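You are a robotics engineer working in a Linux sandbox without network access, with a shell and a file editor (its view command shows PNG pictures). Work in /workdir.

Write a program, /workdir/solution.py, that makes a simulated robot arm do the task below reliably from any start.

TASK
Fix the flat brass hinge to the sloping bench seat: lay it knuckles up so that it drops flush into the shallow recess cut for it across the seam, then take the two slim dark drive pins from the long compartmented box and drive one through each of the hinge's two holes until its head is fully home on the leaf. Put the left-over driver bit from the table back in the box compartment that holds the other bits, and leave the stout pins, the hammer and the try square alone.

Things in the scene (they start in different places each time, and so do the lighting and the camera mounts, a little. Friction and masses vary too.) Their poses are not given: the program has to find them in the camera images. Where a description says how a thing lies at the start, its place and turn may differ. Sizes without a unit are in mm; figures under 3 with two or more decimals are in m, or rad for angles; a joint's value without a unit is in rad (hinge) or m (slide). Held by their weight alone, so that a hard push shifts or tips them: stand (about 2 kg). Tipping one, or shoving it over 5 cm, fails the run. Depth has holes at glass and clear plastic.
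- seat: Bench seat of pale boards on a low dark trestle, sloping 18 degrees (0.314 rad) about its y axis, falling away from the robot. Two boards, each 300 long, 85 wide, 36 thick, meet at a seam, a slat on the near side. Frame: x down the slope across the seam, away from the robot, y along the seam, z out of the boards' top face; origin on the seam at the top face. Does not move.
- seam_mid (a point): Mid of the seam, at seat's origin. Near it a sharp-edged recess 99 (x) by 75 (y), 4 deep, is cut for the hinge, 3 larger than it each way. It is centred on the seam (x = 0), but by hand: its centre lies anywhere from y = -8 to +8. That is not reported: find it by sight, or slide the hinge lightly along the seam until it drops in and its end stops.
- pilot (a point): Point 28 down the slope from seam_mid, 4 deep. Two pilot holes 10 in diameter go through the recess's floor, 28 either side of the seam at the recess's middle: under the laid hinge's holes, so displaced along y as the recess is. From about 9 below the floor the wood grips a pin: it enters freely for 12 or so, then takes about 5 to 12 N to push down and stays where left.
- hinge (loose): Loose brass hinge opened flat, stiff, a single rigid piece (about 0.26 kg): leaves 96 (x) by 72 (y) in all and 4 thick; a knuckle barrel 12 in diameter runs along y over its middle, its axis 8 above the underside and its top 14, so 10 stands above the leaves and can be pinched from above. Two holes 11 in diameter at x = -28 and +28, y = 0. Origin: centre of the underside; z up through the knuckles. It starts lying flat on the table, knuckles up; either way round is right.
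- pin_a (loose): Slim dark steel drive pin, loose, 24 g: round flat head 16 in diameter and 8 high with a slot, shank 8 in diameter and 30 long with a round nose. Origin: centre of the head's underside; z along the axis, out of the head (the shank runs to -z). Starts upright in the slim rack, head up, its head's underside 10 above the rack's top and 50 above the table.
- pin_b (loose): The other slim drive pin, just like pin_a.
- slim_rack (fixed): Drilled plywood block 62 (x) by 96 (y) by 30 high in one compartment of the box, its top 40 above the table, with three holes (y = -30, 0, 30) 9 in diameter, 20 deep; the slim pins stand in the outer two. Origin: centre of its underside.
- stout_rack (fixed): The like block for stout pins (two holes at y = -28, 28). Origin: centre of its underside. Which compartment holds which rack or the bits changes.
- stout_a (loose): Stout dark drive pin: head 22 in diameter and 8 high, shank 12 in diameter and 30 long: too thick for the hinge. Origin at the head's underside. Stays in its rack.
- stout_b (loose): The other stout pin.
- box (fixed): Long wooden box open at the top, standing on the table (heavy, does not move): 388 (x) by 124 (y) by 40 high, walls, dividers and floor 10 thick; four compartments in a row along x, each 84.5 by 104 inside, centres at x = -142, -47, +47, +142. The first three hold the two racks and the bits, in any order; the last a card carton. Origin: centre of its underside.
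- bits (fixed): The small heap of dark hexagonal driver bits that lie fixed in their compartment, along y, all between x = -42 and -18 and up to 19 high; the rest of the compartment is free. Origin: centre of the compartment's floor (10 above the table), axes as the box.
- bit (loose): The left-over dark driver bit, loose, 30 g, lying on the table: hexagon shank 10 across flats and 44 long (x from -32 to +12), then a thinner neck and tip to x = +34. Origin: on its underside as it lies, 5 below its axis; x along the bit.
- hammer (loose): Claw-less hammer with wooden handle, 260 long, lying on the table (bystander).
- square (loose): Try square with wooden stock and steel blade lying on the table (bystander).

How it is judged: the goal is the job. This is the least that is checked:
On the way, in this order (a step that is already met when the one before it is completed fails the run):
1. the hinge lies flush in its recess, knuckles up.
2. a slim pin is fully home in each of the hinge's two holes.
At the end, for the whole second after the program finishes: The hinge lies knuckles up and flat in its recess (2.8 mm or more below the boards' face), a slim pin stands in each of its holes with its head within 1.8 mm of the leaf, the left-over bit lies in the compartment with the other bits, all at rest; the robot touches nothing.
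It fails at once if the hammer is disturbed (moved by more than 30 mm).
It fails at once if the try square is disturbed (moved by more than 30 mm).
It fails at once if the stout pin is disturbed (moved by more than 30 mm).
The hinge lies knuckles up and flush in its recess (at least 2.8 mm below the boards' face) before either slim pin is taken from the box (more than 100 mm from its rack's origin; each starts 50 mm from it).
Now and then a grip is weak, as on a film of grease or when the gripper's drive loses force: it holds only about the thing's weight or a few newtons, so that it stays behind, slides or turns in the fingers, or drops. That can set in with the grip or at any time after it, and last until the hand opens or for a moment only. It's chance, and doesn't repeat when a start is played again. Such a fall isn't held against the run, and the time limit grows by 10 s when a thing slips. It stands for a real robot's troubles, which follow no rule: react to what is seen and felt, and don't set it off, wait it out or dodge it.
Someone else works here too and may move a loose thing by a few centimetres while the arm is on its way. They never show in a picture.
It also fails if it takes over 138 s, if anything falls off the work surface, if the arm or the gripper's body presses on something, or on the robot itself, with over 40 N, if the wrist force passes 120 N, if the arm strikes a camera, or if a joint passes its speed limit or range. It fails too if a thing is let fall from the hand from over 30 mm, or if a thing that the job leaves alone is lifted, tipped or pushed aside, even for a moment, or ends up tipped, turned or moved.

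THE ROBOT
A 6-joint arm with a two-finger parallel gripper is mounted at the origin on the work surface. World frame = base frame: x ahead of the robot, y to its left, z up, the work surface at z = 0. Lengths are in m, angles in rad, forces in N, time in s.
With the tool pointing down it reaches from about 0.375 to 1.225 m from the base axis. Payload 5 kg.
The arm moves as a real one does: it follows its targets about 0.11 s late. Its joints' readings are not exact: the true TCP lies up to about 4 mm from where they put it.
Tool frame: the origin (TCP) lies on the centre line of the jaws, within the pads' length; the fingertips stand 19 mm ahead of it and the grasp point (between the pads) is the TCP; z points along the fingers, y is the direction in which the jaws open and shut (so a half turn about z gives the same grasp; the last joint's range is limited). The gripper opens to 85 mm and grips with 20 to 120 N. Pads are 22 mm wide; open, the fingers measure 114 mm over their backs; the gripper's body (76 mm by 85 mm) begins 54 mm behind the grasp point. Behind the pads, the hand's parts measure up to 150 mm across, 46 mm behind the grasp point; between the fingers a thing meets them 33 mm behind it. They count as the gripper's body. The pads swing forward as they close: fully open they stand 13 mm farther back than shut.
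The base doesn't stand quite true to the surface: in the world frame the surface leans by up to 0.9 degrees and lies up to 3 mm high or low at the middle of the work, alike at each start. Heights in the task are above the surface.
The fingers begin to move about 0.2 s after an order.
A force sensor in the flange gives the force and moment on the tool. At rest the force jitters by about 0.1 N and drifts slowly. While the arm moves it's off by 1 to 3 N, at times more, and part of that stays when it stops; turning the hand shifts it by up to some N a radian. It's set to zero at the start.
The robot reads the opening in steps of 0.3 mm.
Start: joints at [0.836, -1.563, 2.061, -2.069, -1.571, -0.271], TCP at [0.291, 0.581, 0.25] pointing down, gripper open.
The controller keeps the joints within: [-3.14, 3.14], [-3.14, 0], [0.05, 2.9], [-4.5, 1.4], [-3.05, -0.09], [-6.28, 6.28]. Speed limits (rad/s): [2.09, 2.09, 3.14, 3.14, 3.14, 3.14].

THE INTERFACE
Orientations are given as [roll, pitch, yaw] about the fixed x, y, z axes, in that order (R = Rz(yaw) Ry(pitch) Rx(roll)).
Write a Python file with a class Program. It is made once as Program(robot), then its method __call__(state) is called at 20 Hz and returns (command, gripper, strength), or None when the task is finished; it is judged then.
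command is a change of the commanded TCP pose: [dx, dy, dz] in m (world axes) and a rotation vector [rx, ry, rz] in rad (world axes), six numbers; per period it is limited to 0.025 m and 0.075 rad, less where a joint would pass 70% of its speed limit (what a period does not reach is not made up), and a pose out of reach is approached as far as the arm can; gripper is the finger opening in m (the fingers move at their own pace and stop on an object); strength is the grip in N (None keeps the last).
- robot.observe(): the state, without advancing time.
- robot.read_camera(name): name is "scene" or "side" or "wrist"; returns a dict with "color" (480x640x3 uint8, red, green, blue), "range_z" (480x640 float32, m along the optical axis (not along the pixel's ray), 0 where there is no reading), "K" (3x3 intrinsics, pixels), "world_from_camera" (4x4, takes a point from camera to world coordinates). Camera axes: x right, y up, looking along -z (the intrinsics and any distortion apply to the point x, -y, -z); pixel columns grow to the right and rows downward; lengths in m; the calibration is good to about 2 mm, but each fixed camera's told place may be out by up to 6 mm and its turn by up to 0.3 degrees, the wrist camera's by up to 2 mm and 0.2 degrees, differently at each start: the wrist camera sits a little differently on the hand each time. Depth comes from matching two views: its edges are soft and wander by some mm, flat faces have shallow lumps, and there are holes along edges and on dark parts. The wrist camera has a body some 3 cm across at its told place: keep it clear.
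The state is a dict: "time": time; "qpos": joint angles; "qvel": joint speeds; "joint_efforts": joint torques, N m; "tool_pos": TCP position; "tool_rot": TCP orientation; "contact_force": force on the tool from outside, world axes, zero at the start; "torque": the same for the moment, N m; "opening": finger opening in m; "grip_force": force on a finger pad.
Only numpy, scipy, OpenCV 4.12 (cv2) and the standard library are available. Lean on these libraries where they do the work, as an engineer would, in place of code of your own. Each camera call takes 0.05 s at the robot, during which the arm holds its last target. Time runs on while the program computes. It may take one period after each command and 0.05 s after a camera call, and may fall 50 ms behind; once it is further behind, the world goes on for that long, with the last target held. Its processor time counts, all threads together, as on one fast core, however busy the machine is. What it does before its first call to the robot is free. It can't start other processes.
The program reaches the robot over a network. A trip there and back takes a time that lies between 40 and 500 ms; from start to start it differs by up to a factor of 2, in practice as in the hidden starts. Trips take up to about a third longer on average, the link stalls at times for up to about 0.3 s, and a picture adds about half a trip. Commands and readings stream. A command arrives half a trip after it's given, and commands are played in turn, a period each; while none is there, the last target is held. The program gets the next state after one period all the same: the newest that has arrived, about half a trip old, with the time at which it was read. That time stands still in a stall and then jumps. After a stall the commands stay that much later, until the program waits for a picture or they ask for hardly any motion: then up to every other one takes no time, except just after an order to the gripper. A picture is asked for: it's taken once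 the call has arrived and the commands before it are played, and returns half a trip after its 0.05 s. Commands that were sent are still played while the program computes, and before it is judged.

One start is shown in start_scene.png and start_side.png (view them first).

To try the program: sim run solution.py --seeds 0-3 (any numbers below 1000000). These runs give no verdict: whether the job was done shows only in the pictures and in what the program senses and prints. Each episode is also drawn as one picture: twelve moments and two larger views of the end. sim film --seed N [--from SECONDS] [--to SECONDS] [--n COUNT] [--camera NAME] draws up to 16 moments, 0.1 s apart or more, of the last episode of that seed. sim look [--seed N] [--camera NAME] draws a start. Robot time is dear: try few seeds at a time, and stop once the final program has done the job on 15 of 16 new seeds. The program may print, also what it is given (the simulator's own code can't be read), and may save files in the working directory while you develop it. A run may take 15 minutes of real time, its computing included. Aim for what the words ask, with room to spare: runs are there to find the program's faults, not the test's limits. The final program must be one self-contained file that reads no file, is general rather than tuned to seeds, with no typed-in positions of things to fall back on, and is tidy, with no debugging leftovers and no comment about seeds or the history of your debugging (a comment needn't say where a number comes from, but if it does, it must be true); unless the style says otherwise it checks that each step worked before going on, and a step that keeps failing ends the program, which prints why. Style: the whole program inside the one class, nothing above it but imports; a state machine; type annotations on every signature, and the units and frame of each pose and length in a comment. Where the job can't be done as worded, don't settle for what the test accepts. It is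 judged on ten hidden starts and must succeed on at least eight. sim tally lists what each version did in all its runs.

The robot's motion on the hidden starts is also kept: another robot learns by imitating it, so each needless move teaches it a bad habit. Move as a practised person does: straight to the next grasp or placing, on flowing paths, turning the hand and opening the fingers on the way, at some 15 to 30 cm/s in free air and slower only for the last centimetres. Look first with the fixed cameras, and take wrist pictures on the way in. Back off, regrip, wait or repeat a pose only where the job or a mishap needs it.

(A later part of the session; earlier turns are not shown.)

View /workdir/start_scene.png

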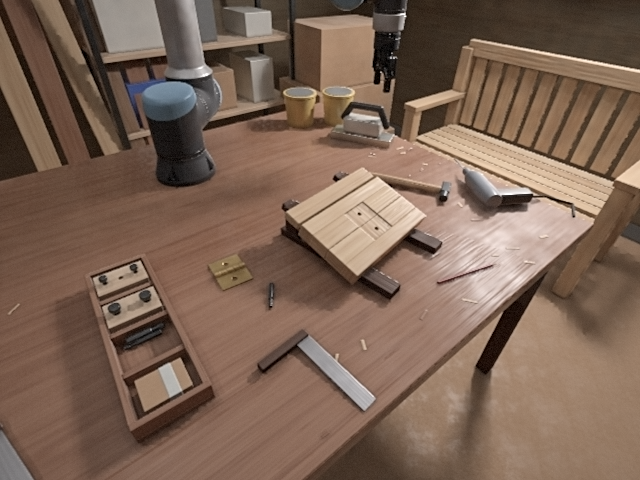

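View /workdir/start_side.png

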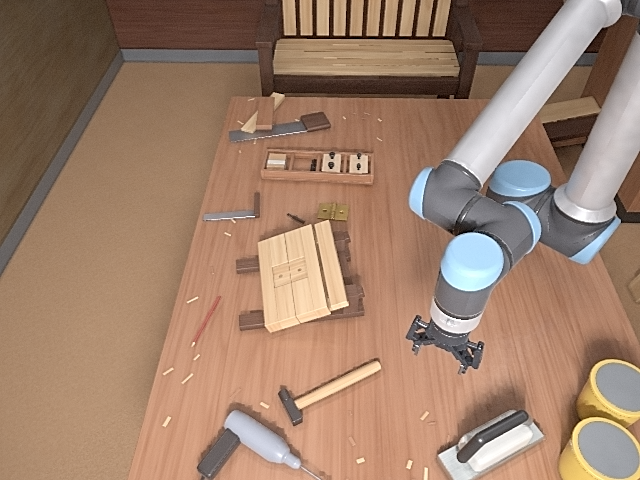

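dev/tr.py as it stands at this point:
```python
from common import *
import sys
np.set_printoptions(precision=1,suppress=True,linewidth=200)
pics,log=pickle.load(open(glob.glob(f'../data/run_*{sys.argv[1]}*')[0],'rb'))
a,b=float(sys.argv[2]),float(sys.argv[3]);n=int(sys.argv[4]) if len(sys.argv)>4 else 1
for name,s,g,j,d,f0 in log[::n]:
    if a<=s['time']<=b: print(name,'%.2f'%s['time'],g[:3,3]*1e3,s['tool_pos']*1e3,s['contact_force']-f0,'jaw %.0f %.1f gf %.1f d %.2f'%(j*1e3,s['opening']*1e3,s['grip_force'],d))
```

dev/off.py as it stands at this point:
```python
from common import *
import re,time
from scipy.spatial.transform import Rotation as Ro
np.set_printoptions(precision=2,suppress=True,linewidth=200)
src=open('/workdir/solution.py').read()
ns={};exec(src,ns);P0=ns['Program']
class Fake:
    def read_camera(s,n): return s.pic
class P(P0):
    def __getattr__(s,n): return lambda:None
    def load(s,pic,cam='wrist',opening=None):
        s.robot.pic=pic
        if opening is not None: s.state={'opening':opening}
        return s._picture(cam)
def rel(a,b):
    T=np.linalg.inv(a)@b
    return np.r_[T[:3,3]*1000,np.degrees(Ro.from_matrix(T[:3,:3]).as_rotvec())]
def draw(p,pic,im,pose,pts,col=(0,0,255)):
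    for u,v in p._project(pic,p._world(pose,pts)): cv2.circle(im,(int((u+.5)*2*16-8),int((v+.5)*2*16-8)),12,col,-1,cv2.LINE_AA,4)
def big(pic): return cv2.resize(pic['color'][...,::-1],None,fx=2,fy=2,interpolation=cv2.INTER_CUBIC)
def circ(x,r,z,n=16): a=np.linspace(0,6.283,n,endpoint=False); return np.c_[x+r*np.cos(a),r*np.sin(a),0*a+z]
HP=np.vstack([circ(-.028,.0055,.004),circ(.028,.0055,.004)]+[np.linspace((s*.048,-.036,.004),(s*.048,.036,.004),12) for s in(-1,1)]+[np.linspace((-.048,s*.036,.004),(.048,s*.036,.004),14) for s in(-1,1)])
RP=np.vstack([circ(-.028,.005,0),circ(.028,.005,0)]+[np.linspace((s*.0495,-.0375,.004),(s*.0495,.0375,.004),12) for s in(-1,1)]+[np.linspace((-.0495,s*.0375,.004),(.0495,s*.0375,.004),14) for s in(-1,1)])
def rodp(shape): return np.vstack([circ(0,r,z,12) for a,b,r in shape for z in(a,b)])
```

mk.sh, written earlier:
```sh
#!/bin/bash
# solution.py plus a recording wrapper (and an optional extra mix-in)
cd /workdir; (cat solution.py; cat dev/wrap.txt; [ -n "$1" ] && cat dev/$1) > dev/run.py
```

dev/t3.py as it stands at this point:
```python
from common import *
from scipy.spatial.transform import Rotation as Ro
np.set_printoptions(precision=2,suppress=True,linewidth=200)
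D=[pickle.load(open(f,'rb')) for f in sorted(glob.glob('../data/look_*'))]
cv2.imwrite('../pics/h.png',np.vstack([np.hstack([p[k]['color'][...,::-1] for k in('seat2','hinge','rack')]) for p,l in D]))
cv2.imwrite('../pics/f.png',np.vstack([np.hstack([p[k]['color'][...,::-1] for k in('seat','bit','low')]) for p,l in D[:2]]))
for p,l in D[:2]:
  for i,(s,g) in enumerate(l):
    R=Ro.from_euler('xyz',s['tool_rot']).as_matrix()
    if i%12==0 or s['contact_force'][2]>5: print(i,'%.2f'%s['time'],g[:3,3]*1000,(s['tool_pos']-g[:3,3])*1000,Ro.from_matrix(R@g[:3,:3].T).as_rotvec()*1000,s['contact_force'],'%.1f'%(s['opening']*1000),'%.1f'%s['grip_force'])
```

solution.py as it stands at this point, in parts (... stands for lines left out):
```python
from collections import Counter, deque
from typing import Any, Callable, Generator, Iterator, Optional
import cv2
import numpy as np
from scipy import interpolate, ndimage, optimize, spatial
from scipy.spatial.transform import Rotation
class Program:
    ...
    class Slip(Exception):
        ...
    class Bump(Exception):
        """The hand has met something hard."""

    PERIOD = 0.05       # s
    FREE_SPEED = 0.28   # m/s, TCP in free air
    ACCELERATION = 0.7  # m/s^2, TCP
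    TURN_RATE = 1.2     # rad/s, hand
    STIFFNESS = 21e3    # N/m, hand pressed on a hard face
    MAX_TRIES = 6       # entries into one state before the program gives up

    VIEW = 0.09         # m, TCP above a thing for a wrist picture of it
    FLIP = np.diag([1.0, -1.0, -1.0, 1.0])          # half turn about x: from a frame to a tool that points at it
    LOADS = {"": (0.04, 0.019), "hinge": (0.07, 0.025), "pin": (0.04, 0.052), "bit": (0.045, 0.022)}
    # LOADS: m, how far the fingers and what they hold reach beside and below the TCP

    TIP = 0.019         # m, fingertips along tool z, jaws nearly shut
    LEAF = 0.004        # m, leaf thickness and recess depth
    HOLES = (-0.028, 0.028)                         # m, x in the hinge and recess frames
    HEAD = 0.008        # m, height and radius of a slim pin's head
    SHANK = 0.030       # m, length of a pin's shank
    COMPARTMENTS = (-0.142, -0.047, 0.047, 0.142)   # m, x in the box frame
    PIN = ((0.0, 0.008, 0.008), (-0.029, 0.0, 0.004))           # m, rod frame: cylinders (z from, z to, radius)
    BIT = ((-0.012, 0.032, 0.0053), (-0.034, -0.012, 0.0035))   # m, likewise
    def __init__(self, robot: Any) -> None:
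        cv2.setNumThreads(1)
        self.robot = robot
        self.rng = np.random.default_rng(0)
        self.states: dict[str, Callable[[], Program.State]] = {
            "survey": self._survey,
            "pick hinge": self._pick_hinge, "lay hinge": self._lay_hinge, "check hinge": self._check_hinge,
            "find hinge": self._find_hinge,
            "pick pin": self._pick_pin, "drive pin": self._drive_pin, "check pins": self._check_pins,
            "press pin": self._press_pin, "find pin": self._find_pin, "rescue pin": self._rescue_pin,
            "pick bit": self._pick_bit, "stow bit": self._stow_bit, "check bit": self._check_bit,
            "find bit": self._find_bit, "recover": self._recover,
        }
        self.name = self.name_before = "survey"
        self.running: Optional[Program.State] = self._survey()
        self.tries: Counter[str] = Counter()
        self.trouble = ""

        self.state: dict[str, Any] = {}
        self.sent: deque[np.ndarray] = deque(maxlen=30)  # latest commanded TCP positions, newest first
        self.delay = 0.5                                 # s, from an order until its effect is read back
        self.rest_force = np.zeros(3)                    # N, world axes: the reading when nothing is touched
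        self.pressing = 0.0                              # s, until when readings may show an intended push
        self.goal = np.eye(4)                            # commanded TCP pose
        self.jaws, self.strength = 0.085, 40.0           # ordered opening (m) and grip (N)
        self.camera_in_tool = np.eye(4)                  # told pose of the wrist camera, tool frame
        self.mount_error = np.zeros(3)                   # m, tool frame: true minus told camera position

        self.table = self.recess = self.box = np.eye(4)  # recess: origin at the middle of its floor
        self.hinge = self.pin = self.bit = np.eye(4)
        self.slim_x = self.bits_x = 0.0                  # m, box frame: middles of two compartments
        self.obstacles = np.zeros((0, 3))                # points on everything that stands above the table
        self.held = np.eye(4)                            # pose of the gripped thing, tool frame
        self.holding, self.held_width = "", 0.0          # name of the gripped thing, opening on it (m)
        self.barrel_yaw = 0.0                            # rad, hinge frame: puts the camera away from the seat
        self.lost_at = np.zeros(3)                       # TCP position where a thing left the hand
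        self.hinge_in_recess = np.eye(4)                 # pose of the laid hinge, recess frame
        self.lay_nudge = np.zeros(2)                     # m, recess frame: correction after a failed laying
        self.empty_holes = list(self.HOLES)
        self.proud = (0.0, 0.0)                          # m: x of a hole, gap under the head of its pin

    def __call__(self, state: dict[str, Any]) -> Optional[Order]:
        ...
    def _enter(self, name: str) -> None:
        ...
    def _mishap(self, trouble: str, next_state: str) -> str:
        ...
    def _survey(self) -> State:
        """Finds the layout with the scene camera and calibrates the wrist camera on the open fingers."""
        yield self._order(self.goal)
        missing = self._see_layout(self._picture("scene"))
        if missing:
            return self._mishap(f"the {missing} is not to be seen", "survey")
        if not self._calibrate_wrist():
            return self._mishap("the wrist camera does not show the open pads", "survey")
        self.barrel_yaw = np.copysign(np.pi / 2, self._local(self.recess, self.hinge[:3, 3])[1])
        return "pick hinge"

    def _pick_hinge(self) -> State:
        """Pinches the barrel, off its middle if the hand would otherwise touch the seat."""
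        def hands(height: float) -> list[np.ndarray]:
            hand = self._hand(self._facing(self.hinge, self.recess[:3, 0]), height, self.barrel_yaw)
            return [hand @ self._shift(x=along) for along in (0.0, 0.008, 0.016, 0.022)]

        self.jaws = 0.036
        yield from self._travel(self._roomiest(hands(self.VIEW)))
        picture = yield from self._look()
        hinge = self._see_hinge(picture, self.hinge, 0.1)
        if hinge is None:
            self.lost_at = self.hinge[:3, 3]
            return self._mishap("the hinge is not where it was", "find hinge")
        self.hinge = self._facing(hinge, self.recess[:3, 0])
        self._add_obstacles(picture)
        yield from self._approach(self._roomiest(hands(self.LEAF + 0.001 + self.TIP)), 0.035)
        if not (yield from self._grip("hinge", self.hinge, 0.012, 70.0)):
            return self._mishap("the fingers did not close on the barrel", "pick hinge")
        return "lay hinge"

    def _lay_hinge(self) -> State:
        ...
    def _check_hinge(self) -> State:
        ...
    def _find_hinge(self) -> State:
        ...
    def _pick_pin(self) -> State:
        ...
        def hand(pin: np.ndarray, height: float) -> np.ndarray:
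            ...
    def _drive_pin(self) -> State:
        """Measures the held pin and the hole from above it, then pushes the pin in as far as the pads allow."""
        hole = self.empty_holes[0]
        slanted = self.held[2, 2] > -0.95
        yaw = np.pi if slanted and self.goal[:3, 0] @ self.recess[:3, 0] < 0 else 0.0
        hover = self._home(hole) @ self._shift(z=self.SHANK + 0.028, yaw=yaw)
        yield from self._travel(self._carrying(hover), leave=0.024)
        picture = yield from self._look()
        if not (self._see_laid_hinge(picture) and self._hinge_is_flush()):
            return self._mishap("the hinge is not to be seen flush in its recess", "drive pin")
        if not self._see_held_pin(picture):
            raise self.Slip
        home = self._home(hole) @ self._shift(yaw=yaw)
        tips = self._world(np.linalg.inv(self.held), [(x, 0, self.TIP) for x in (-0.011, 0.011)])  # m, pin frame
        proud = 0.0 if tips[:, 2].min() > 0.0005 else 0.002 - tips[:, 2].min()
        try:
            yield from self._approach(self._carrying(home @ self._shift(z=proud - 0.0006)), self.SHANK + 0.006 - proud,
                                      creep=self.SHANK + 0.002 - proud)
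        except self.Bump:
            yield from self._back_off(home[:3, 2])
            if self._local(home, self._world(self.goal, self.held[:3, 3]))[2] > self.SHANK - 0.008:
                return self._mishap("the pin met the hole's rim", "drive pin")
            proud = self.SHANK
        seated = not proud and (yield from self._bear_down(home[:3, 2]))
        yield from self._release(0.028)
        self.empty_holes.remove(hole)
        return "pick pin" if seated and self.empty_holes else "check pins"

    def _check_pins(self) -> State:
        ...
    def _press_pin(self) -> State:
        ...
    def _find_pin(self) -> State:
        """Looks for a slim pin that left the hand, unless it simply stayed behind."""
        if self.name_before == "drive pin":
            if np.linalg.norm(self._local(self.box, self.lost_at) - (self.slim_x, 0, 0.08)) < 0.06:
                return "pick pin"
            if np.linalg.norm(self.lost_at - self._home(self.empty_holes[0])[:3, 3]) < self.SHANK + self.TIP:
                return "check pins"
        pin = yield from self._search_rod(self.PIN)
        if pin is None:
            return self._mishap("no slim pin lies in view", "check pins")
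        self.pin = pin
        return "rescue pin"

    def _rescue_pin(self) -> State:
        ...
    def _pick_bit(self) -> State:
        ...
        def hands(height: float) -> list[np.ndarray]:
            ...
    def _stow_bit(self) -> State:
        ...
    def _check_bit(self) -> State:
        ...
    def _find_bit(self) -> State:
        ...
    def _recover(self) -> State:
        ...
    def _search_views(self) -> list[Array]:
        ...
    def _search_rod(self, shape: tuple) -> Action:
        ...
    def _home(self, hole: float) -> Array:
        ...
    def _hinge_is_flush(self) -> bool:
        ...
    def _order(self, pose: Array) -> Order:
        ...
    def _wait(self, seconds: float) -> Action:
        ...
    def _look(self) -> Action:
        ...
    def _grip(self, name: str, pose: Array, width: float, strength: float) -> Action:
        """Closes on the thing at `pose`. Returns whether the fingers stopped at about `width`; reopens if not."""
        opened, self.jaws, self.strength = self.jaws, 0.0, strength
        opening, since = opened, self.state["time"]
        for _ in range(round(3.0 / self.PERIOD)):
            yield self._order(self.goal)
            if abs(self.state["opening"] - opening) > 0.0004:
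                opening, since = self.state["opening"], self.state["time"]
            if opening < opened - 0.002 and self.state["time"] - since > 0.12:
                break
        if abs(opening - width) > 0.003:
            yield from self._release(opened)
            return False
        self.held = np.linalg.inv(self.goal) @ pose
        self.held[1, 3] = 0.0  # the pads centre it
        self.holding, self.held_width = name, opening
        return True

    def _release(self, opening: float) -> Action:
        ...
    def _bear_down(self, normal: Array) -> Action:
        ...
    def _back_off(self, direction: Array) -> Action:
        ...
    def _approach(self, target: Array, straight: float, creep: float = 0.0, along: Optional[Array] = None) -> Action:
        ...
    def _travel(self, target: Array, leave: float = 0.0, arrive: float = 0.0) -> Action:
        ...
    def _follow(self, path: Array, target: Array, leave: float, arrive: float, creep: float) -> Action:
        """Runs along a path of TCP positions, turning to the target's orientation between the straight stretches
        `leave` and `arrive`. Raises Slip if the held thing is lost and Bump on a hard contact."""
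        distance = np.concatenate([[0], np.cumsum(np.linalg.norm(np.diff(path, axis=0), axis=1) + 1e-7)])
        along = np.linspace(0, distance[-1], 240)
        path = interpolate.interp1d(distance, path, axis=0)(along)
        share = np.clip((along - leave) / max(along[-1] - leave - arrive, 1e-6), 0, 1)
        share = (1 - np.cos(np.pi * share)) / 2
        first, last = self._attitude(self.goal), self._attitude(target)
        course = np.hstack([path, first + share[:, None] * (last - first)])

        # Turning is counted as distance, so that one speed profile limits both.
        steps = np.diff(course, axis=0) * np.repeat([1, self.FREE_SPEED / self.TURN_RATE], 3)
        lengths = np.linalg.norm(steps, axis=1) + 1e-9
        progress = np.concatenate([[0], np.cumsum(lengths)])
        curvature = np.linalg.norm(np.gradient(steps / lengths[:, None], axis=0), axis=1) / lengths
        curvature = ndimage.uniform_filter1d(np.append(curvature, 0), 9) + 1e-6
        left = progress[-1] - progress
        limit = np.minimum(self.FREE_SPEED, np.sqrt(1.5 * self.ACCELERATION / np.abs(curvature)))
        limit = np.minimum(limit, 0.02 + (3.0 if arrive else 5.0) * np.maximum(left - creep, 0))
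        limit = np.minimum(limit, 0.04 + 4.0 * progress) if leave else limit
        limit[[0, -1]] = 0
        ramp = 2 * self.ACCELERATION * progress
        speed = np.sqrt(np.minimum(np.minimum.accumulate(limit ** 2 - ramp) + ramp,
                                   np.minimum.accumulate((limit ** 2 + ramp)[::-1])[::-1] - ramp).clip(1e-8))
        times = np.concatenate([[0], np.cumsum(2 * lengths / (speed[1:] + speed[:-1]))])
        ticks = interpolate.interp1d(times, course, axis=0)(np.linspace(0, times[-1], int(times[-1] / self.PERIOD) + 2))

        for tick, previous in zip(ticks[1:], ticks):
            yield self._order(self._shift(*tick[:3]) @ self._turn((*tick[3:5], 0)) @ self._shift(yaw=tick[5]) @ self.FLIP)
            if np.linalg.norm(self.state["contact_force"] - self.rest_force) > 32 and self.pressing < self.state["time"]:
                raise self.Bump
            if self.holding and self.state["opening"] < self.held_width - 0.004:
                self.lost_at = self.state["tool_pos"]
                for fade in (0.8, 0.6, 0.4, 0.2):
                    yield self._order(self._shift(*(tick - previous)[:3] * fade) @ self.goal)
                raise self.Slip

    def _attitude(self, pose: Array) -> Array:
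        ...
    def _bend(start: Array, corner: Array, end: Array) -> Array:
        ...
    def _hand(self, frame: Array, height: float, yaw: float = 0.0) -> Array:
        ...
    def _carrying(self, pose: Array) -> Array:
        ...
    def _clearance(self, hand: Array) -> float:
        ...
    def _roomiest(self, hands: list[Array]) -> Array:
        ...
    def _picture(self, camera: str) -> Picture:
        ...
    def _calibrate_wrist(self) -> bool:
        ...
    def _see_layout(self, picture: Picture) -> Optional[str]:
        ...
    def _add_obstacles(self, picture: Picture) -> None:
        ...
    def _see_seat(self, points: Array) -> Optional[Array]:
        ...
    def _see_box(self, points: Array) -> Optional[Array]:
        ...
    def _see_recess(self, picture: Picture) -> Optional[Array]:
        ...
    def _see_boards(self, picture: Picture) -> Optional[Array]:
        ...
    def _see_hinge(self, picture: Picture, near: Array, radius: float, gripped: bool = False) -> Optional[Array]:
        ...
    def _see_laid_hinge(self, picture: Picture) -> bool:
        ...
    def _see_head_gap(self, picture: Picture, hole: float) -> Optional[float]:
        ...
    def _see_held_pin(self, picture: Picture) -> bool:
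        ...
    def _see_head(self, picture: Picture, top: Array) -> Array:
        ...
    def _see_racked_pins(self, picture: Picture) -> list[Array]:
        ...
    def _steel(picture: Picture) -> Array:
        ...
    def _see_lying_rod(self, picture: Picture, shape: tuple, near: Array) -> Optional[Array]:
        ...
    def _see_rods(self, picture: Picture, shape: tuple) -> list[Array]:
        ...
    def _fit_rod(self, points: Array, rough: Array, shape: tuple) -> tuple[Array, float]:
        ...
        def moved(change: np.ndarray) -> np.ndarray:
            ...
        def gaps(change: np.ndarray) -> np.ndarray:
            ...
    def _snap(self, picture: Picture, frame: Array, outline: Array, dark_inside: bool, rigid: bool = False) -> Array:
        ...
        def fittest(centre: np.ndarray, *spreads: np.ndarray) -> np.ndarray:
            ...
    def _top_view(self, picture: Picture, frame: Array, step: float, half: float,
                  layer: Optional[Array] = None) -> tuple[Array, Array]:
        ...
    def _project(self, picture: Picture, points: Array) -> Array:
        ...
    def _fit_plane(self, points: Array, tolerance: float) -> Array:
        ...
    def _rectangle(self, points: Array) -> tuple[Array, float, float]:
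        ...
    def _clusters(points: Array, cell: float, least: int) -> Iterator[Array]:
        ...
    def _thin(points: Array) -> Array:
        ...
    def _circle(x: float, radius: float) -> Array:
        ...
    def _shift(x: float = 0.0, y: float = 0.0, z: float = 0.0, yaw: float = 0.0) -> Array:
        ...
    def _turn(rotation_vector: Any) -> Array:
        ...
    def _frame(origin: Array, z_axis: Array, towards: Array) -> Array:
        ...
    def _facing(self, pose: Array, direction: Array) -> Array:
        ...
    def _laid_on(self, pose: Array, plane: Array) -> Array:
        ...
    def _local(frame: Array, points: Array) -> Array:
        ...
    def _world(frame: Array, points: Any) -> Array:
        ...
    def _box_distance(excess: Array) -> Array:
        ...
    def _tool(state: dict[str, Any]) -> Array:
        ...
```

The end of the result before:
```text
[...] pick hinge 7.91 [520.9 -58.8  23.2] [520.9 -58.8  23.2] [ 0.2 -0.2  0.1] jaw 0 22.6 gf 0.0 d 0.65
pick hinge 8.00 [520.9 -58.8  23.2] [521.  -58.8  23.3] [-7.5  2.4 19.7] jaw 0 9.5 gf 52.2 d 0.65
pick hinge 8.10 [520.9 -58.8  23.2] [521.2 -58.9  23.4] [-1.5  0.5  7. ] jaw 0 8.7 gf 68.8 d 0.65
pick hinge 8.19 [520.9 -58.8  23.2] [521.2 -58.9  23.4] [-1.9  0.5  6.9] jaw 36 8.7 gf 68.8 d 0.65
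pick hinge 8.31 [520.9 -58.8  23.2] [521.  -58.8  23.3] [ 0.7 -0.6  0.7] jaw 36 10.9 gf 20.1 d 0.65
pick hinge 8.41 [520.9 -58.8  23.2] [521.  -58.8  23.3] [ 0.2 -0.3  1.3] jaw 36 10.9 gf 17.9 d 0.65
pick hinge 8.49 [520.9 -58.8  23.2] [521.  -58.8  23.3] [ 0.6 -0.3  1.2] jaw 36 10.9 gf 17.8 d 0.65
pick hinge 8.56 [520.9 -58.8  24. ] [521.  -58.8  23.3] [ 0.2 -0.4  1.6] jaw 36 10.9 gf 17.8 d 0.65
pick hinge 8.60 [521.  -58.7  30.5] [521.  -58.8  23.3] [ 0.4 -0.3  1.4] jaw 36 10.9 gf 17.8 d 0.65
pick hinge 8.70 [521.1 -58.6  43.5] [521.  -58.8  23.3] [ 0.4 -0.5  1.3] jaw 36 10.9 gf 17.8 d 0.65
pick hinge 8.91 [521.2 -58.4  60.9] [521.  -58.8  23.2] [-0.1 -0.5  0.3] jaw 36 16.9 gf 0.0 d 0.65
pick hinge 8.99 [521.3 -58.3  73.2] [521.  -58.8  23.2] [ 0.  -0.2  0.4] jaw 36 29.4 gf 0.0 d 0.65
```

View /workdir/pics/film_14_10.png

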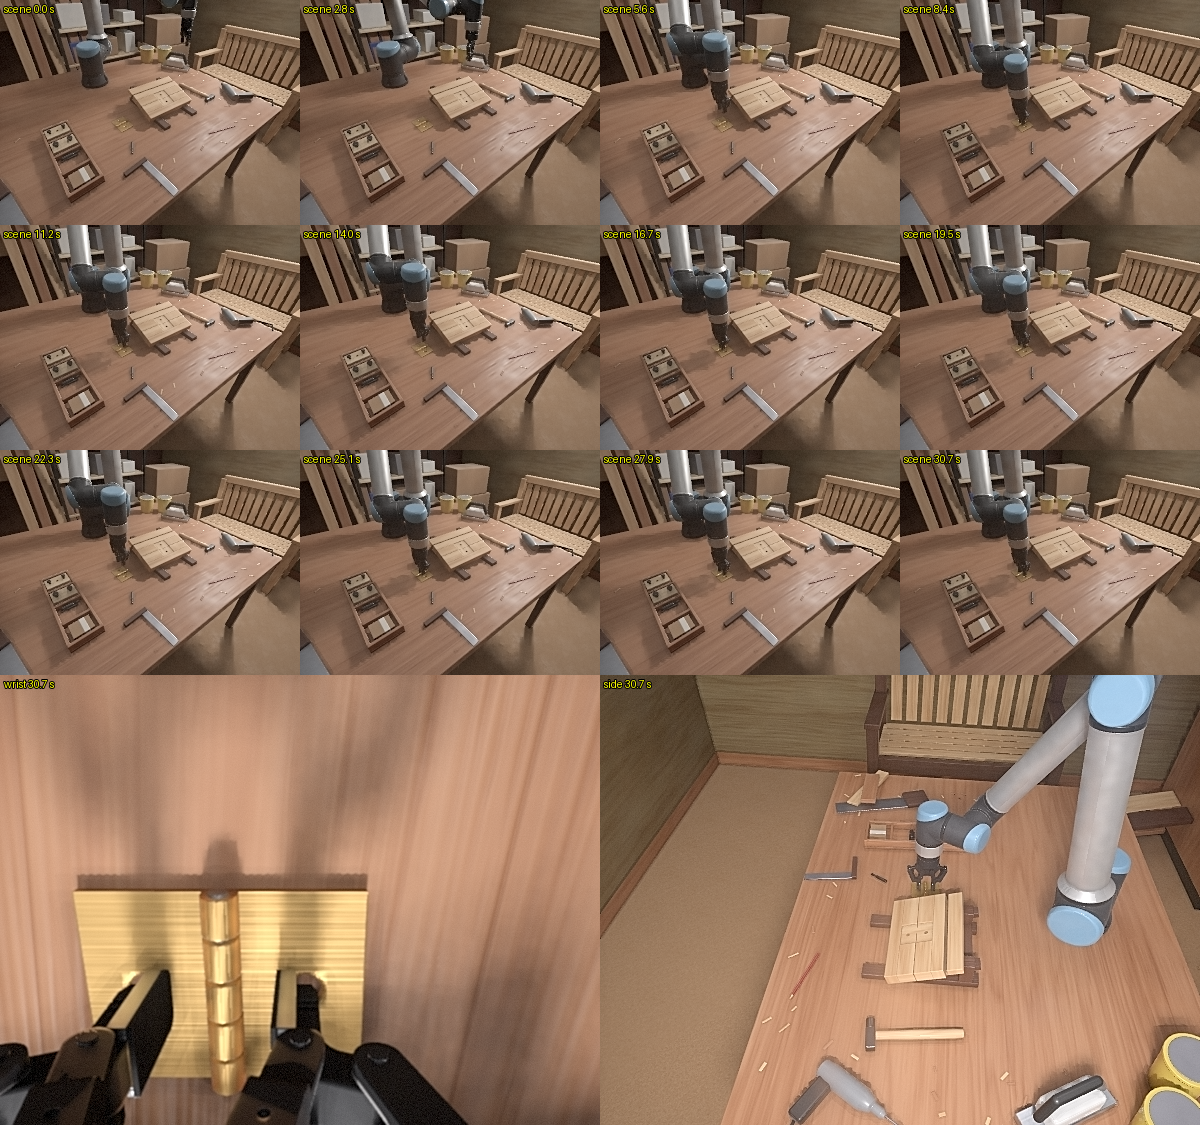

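```bash
cd /workdir/dev; python3 tr.py 6947 11.9 13.3 1 | cut -d']' -f1,3- | cut -c11-; python3 tr.py 6948 7.9 9.3 1 | cut -d']' -f1,3-| cut -c11-
```

```text
 11.96 [520.8 -58.9  23.3] [0.1 0.1 0.8] jaw 0 35.9 gf 0.0 d 0.65
 12.02 [520.8 -58.9  23.3] [0.2 0.6 0.8] jaw 0 32.4 gf 0.0 d 0.65
 12.07 [520.8 -58.9  23.3] [0.2 0.3 0.7] jaw 0 25.3 gf 0.0 d 0.65
 12.12 [520.8 -58.9  23.3] [0.2 0.1 1.1] jaw 0 17.7 gf 0.0 d 0.65
 12.16 [520.8 -58.9  23.3] [4.7 2.1 3.7] jaw 0 11.4 gf 5.2 d 0.65
 12.21 [520.8 -58.9  23.3] [-2.5  0.8  8. ] jaw 0 8.7 gf 68.9 d 0.65
 12.24 [520.8 -58.9  23.3] [-1.8  0.8  8.2] jaw 0 8.7 gf 68.9 d 0.65
 12.28 [520.8 -58.9  23.3] [-1.5  0.8  7.7] jaw 0 8.7 gf 68.9 d 0.65
 12.31 [520.8 -58.9  23.3] [-2.2  0.5  7.8] jaw 0 8.7 gf 68.9 d 0.65
 12.36 [520.8 -58.9  23.3] [-1.7  0.7  8. ] jaw 36 8.7 gf 68.9 d 0.65
 12.41 [520.8 -58.9  23.3] [-1.8  0.6  8. ] jaw 36 8.7 gf 68.9 d 0.65
 12.53 [520.8 -58.9  23.3] [-1.8  0.9  8.2] jaw 36 8.7 gf 68.9 d 0.65
 12.56 [520.8 -58.9  23.3] [-1.9  0.7  7.8] jaw 36 8.7 gf 68.9 d 0.65
 12.61 [520.8 -58.9  23.3] [-1.4  0.9  7.6] jaw 36 8.7 gf 68.9 d 0.65
 12.66 [520.8 -58.9  23.3] [-2.   0.5  7.7] jaw 36 8.7 gf 68.9 d 0.65
 12.70 [520.8 -58.9  23.3] [-2.   0.7  8.1] jaw 36 8.7 gf 68.9 d 0.65
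 12.70 [520.8 -58.9  23.3] [-2.   0.7  8.1] jaw 36 8.7 gf 68.9 d 0.65
 12.75 [520.8 -58.9  24.1] [-1.9  0.6  8.1] jaw 36 8.7 gf 68.9 d 0.65
 12.80 [520.8 -58.9  26.5] [-2.2  0.8  7.9] jaw 36 8.7 gf 68.9 d 0.65
 12.91 [520.8 -58.9  30.6] [-1.6  0.5  7.9] jaw 36 8.7 gf 68.9 d 0.65
 12.96 [520.8 -58.8  36.3] [-1.6  0.8  7.9] jaw 36 8.7 gf 68.9 d 0.65
 12.96 [520.9 -58.8  43.5] [-1.6  0.8  7.9] jaw 36 8.7 gf 68.9 d 0.65
 12.96 [521.  -58.7  52.4] [-1.6  0.8  7.9] jaw 36 8.7 gf 68.9 d 0.65
 13.12 [521.  -58.6  61. ] [ 0.1 -0.   1.2] jaw 36 15.8 gf 0.0 d 0.65
 13.17 [521.1 -58.6  67.8] [ 0.2 -0.1  1. ] jaw 36 22.0 gf 0.0 d 0.65
 13.22 [521.1 -58.6  73.3] [-0.3 -0.4  1.3] jaw 36 29.6 gf 0.0 d 0.65
 13.27 [521.1 -58.5  77.6] [-0.1 -0.2  0.9] jaw 36 35.6 gf 0.0 d 0.65
 7.91 [454.2 -60.   24.2] [-0.  -0.4 -0.6] jaw 0 35.9 gf 0.0 d 0.70
 7.96 [454.2 -60.   24.2] [ 0.1  0.2 -0.8] jaw 0 35.9 gf 0.0 d 0.70
 8.01 [454.2 -60.   24.2] [ 0.1 -0.1 -0.2] jaw 0 35.9 gf 0.0 d 0.70
 8.06 [454.2 -60.   24.2] [ 0.2 -0.  -0.4] jaw 0 30.2 gf 0.0 d 0.70
 8.11 [454.2 -60.   24.2] [ 0.2  0.2 -0.4] jaw 0 22.6 gf 0.0 d 0.70
 8.17 [454.2 -60.   24.2] [ 0.4  0.2 -0.3] jaw 0 13.9 gf 0.0 d 0.70
 8.22 [454.2 -60.   24.2] [-0.   0.4  7.6] jaw 0 8.7 gf 69.2 d 0.70
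 8.27 [454.2 -60.   24.2] [-1.   1.1  6.7] jaw 0 8.7 gf 68.8 d 0.70
 8.30 [454.2 -60.   24.2] [-1.2  0.7  6.7] jaw 0 8.7 gf 68.8 d 0.70
 8.35 [454.2 -60.   24.2] [-0.6  0.8  6.3] jaw 36 8.7 gf 68.8 d 0.70
 8.40 [454.2 -60.   24.2] [-0.8  0.6  6.2] jaw 36 8.7 gf 68.8 d 0.70
 8.45 [454.2 -60.   24.2] [-0.8  0.4  6.5] jaw 36 8.7 gf 68.8 d 0.70
 8.53 [454.2 -60.   24.2] [-0.8  0.7  6.5] jaw 36 8.7 gf 68.8 d 0.70
 8.57 [454.2 -60.   24.2] [-0.8  0.4  6.5] jaw 36 8.7 gf 68.8 d 0.70
 8.61 [454.2 -60.   24.2] [-1.1  0.4  6.4] jaw 36 8.7 gf 68.8 d 0.70
 8.66 [454.2 -60.   24.2] [-0.8  0.6  6.5] jaw 36 8.7 gf 68.8 d 0.70
 8.71 [454.2 -60.   24.2] [-0.8  0.3  6.4] jaw 36 8.7 gf 68.8 d 0.70
 8.76 [454.2 -59.8  25. ] [-0.8  0.2  6.4] jaw 36 8.7 gf 68.8 d 0.70
 8.83 [454.3 -59.2  27.4] [-0.6  0.5  6.7] jaw 36 8.7 gf 68.8 d 0.70
 8.88 [454.6 -58.3  31.5] [-1.   0.3  6.2] jaw 36 8.7 gf 68.8 d 0.70
 8.92 [454.9 -56.9  37.1] [-0.8  0.1  6.7] jaw 36 8.7 gf 68.8 d 0.70
 8.97 [455.3 -55.1  44.4] [ 0.8 -0.2 -1.3] jaw 36 9.2 gf 54.1 d 0.70
 9.02 [455.9 -52.9  53.2] [ 0.  -0.3 -0.5] jaw 36 15.8 gf 0.0 d 0.70
 9.07 [456.4 -50.8  61.8] [-0.2 -0.3 -0.2] jaw 36 23.1 gf 0.0 d 0.70
 9.07 [456.8 -49.1  68.7] [-0.2 -0.3 -0.2] jaw 36 23.1 gf 0.0 d 0.70
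 9.11 [457.1 -47.8  74.2] [ 0.2 -0.1 -0.4] jaw 36 29.4 gf 0.0 d 0.70
 9.16 [457.3 -46.7  78.4] [ 0.4 -0.5 -0.4] jaw 36 35.6 gf 0.0 d 0.70
 9.21 [457.5 -45.9  81.8] [ 0.2 -0.7 -0.4] jaw 36 35.9 gf 0.0 d 0.70
 9.29 [457.7 -45.3  84.4] [ 0.3 -0.2 -0.7] jaw 36 35.9 gf 0.0 d 0.60
```

```bash
cd /workdir; cat > dev/ed.py <<'E'
s=open('/workdir/solution.py').read()
def rep(a,b,n=1):
    global s
    assert s.count(a)==n,(s.count(a),a); s=s.replace(a,b)
def between(a,b,new):
    global s
    i=s.index(a);j=s.index(b,i); s=s[:i]+new+s[j:]
def save(): open('/workdir/solution.py','w').write(s)
E
cd dev; python3 - <<'E'
from ed import *
rep("if abs(opening - width) > 0.003:","if abs(opening + self.FINGER_GIVE * strength - width) > 0.0035:")
rep("    MAX_TRIES =","    FINGER_GIVE = 4.5e-5  # m/N, by which the opening reads short under the grip\n    MAX_TRIES =")
rep("0.012, 70.0","0.012, 55.0")
rep("self.held_width - 0.004","self.held_width - 0.005")
save()
E
cd ..; rm data/run_*; dev/mk.sh; sim run dev/run.py --seeds 10-11
```

```text
seed 10: ran (61.01 s)
  peaks (forces smoothed over 0.04 s; joint_speed as a share of its limit): {'wrist_N': 76.45, 'joint_speed': 0.4}
  printed:
    14.6 s, check hinge: the hinge rides on the rim of the recess.
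    50.1 s, drive pin: the pin met the hole's rim.
    52.0 s, drive pin: the hinge is not to be seen flush in its recess.
    54.4 s, drive pin: the hinge is not to be seen flush in its recess.
    56.8 s, drive pin: the hinge is not to be seen flush in its recess.
    59.3 s, drive pin: the hinge is not to be seen flush in its recess.
    Giving up in 'drive pin': the hinge is not to be seen flush in its recess.
    log 16886_8935
seed 11: ran (60.26 s)
  peaks (forces smoothed over 0.04 s; joint_speed as a share of its limit): {'wrist_N': 49.5, 'joint_speed': 0.41}
  printed:
    14.8 s, check hinge: the hinge rides on the rim of the recess.
    49.5 s, drive pin: the pin met the hole's rim.
    51.4 s, drive pin: the hinge is not to be seen flush in its recess.
    53.8 s, drive pin: the hinge is not to be seen flush in its recess.
    56.2 s, drive pin: the hinge is not to be seen flush in its recess.
    58.5 s, drive pin: the hinge is not to be seen flush in its recess.
    Giving up in 'drive pin': the hinge is not to be seen flush in its recess.
    log 16886_8936
seed 10 drawn, picture: /workdir/pics/film_16_10.png
seed 11 drawn, picture: /workdir/pics/film_16_11.png
2 run
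```

```bash
cd /workdir/dev; cat > rp.py <<'E'
from off import *
import sys
def replay(idn,sel=None,quiet=False):
  pics,log=pickle.load(open(glob.glob(f'../data/run_*{idn}*')[0],'rb'))
  ims=[]
  for i,(name,cam,raw,snap) in enumerate(pics):
    if name=='survey' or (sel and name not in sel): continue
    p=P(Fake());p.__dict__.update(snap);pic=p.load(raw,cam);im=big(pic);t=p.state['time'];msg=''
    try:
      if name=='pick hinge':
        h=p._see_hinge(pic,p.hinge,.1);draw(p,pic,im,h,HP);msg=f'{rel(p.hinge,h)} {p.size:.3f}'
      elif name=='lay hinge':
        h=p._see_hinge(pic,pic['tool']@p.held,.08,gripped=True);draw(p,pic,im,h,HP);msg=f'held {rel(pic["tool"]@p.held,h)} {p.size:.3f}'
        r=p._see_recess(pic);draw(p,pic,im,r,RP,(255,0,0));msg+=f' recess {rel(p.recess,r)} {p.size:.3f}'
      elif name in('check hinge','drive pin','check pins'):
        r0,h0=p.recess,p.hinge
        ok=p._see_laid_hinge(pic);draw(p,pic,im,p.hinge,HP);draw(p,pic,im,p.recess,RP,(255,0,0));msg=f'{ok} in recess {rel(p.recess,p.hinge)} {p.size:.3f} dz {rel(r0,p.recess)[2:5]}'
        if name=='drive pin':
            ok=p._see_held_pin(pic);msg+=f' pin {ok} {rel(snap["held"],p.seen)}';draw(p,pic,im,pic['tool']@p.seen,rodp(p.PIN),(0,255,0))
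        if name=='check pins': msg+=str([p._see_head_gap(pic,x) for x in p.HOLES])
      elif name=='pick pin':
        pins=p._see_racked_pins(pic);msg=str([rel(p.box,q)[:5] for q in pins])
        for q in pins: draw(p,pic,im,q,circ(0,.008,.008))
      elif name in('pick bit','find bit','rescue pin','find pin'):
        sh=p.BIT if 'bit' in name else p.PIN;near=p.bit if 'bit' in name else p.pin
        q=p._see_lying_rod(pic,sh,near);draw(p,pic,im,q,rodp(sh));msg=f'{p._local(near,q[:3,3])*1e3} h {p._local(p.table,q[:3,3])[2]*1e3:.1f} axis {q[:3,2]}'
    except Exception as e: msg+=' EXC '+repr(e)
    print(i,'%.1f'%t,name,msg)
    cv2.putText(im,f'{i} {name}',(200,230),0,1,(0,0,0),2);ims.append(im[200:840,180:940] if 'find' not in name else cv2.resize(im,(760,640)))
  return ims
if __name__=='__main__':
  ims=[]
  for k in sys.argv[1].split(','): ims+=replay(k,sys.argv[2].split(',') if len(sys.argv)>2 else None)
  ims=ims[:12];ims+=[ims[0]*0]*(-len(ims)%3)
  cv2.imwrite('../pics/h.png',np.vstack([np.hstack(ims[i:i+3]) for i in range(0,len(ims),3)]))
E
python3 rp.py 8936; python3 rp.py 8935
```

View /workdir/pics/h.png

```text
2 5.5 pick hinge [ 1.26  9.34 -0.17  0.5   0.39 -0.07] 1.000
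3 10.7 lay hinge held [ 0.41 -1.5  -0.42 -0.32  0.01 -0.  ] 1.002 recess [-2.67 13.4   1.36  0.37  0.41 -0.11] 0.998
4 14.1 check hinge True in recess [ 1.77  2.01  1.87  3.16 -0.05 -0.24] 0.998 dz [-0.07 -0.04 -0.04]
5 15.4 pick hinge [0.04 0.12 0.09 0.11 0.12 0.13] 1.000
6 19.2 lay hinge held [ 0.09 -1.5  -0.33 -0.16 -0.06  0.  ] 0.994 recess [-0.21 -0.09 -0.05  0.    0.03 -0.09] 1.000
7 22.7 check hinge True in recess [ 1.99  0.57 -0.12  0.02 -0.02  0.05] 1.000 dz [ 0.07  0.02 -0.02]
8 26.6 pick pin [array([-40.94, -21.07,  49.14,   0.37,   0.03]), array([-40.5 ,  38.31,  49.37,   0.37,   0.03])]
9 32.0 drive pin True in recess [ 1.97 -0.1  -0.11 -0.   -0.09 -0.1 ] 1.008 dz [-0.22 -0.27 -0.02] pin True [-1.19 -0.27 -0.21  2.42 -0.65 -0.  ]
10 40.8 pick pin [array([-46.72, -30.2 ,  50.18,   0.33,   0.04])]
11 46.2 drive pin True in recess [ 11.36  -0.11  -0.07  -0.04  -0.   -23.99] 0.984 dz [ 0.47 -0.   -0.07] pin True [-1.08 -0.31 -0.37  1.59 -0.8  -0.  ]
12 50.7 drive pin False in recess [ 11.36  -0.11  -0.07  -0.04   0.   -23.99] 0.984 dz [ 0.  0. -0.] pin True [-2.96 -1.59  2.92 -0.2  16.67  0.  ]
13 53.1 drive pin False in recess [ 11.36  -0.11  -0.07  -0.04   0.   -23.99] 0.984 dz [ 0.  0. -0.] pin True [-3.19 -1.16  2.94  1.23 16.82 -0.  ]
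14 55.5 drive pin False in recess [ 11.36  -0.11  -0.07  -0.04   0.   -23.99] 0.984 dz [ 0.  0. -0.] pin True [-3.16 -1.45  3.15 -4.06 17.57 -0.  ]
15 57.9 drive pin False in recess [ 11.36  -0.11  -0.07  -0.04   0.   -23.99] 0.984 dz [ 0.  0. -0.] pin True [-2.96 -1.63  3.2  -9.56 15.77  0.  ]
2 5.4 pick hinge [-0.97 -4.2  -1.58  0.23  0.26 -0.52] 1.000
3 10.5 lay hinge held [ 0.09 -1.5  -0.19 -0.04  0.05  0.2 ] 0.998 recess [-6.11  2.9  -2.59 -0.17  0.5   0.53] 0.998
4 13.9 check hinge True in recess [1.77 1.73 1.81 3.21 0.02 0.07] 1.002 dz [ 0.01 -0.01  0.03]
5 15.1 pick hinge [-0.02  0.21  0.09 -0.04 -0.    0.09] 1.002
6 18.8 lay hinge held [ 0.78 -0.7  -0.23  0.    0.    0.11] 1.010 recess [-0.09 -0.09 -0.07  0.01  0.02  0.09] 1.000
7 22.1 check hinge True in recess [ 1.92 -0.07 -0.12  0.01 -0.    0.04] 1.004 dz [ 0.06 -0.03 -0.03]
8 26.3 pick pin [array([-136.77,   30.31,   49.33,    0.4 ,    0.15]), array([-136.9 ,  -29.2 ,   48.92,    0.4 ,    0.15])]
9 32.0 drive pin True in recess [ 2.06  0.25 -0.13  0.    0.04 -0.02] 1.006 dz [-0.19  0.06  0.15] pin True [-1.18 -0.06 -0.06  0.91 -0.38 -0.  ]
10 41.1 pick pin [array([-141.62,  -30.19,   50.43,    0.38,    0.15])]
11 47.0 drive pin True in recess [  8.71  -9.01  -0.1    0.02   0.11 -24.6 ] 1.008 dz [ 0.46 -0.01 -0.04] pin True [-1.29 -0.2  -0.22 -0.37 -0.46  0.  ]
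12 51.4 drive pin False in recess [  8.71  -9.01  -0.09   0.02   0.11 -24.6 ] 1.008 dz [-0. -0.  0.] pin True [-1.2  -0.51  2.68  1.56  6.2   0.  ]
13 53.8 drive pin False in recess [  8.71  -9.01  -0.09   0.02   0.11 -24.6 ] 1.008 dz [-0. -0.  0.] pin True [-1.31 -0.66  2.71  1.76  5.89 -0.  ]
14 56.2 drive pin False in recess [  8.71  -9.01  -0.09   0.02   0.11 -24.6 ] 1.008 dz [-0. -0.  0.] pin True [-1.35 -0.01  2.73  0.03  5.83 -0.  ]
15 58.6 drive pin False in recess [  8.71  -9.01  -0.09   0.02   0.11 -24.6 ] 1.008 dz [-0. -0.  0.] pin True [-1.27 -0.44  2.78 -0.02  5.39  0.  ]
```

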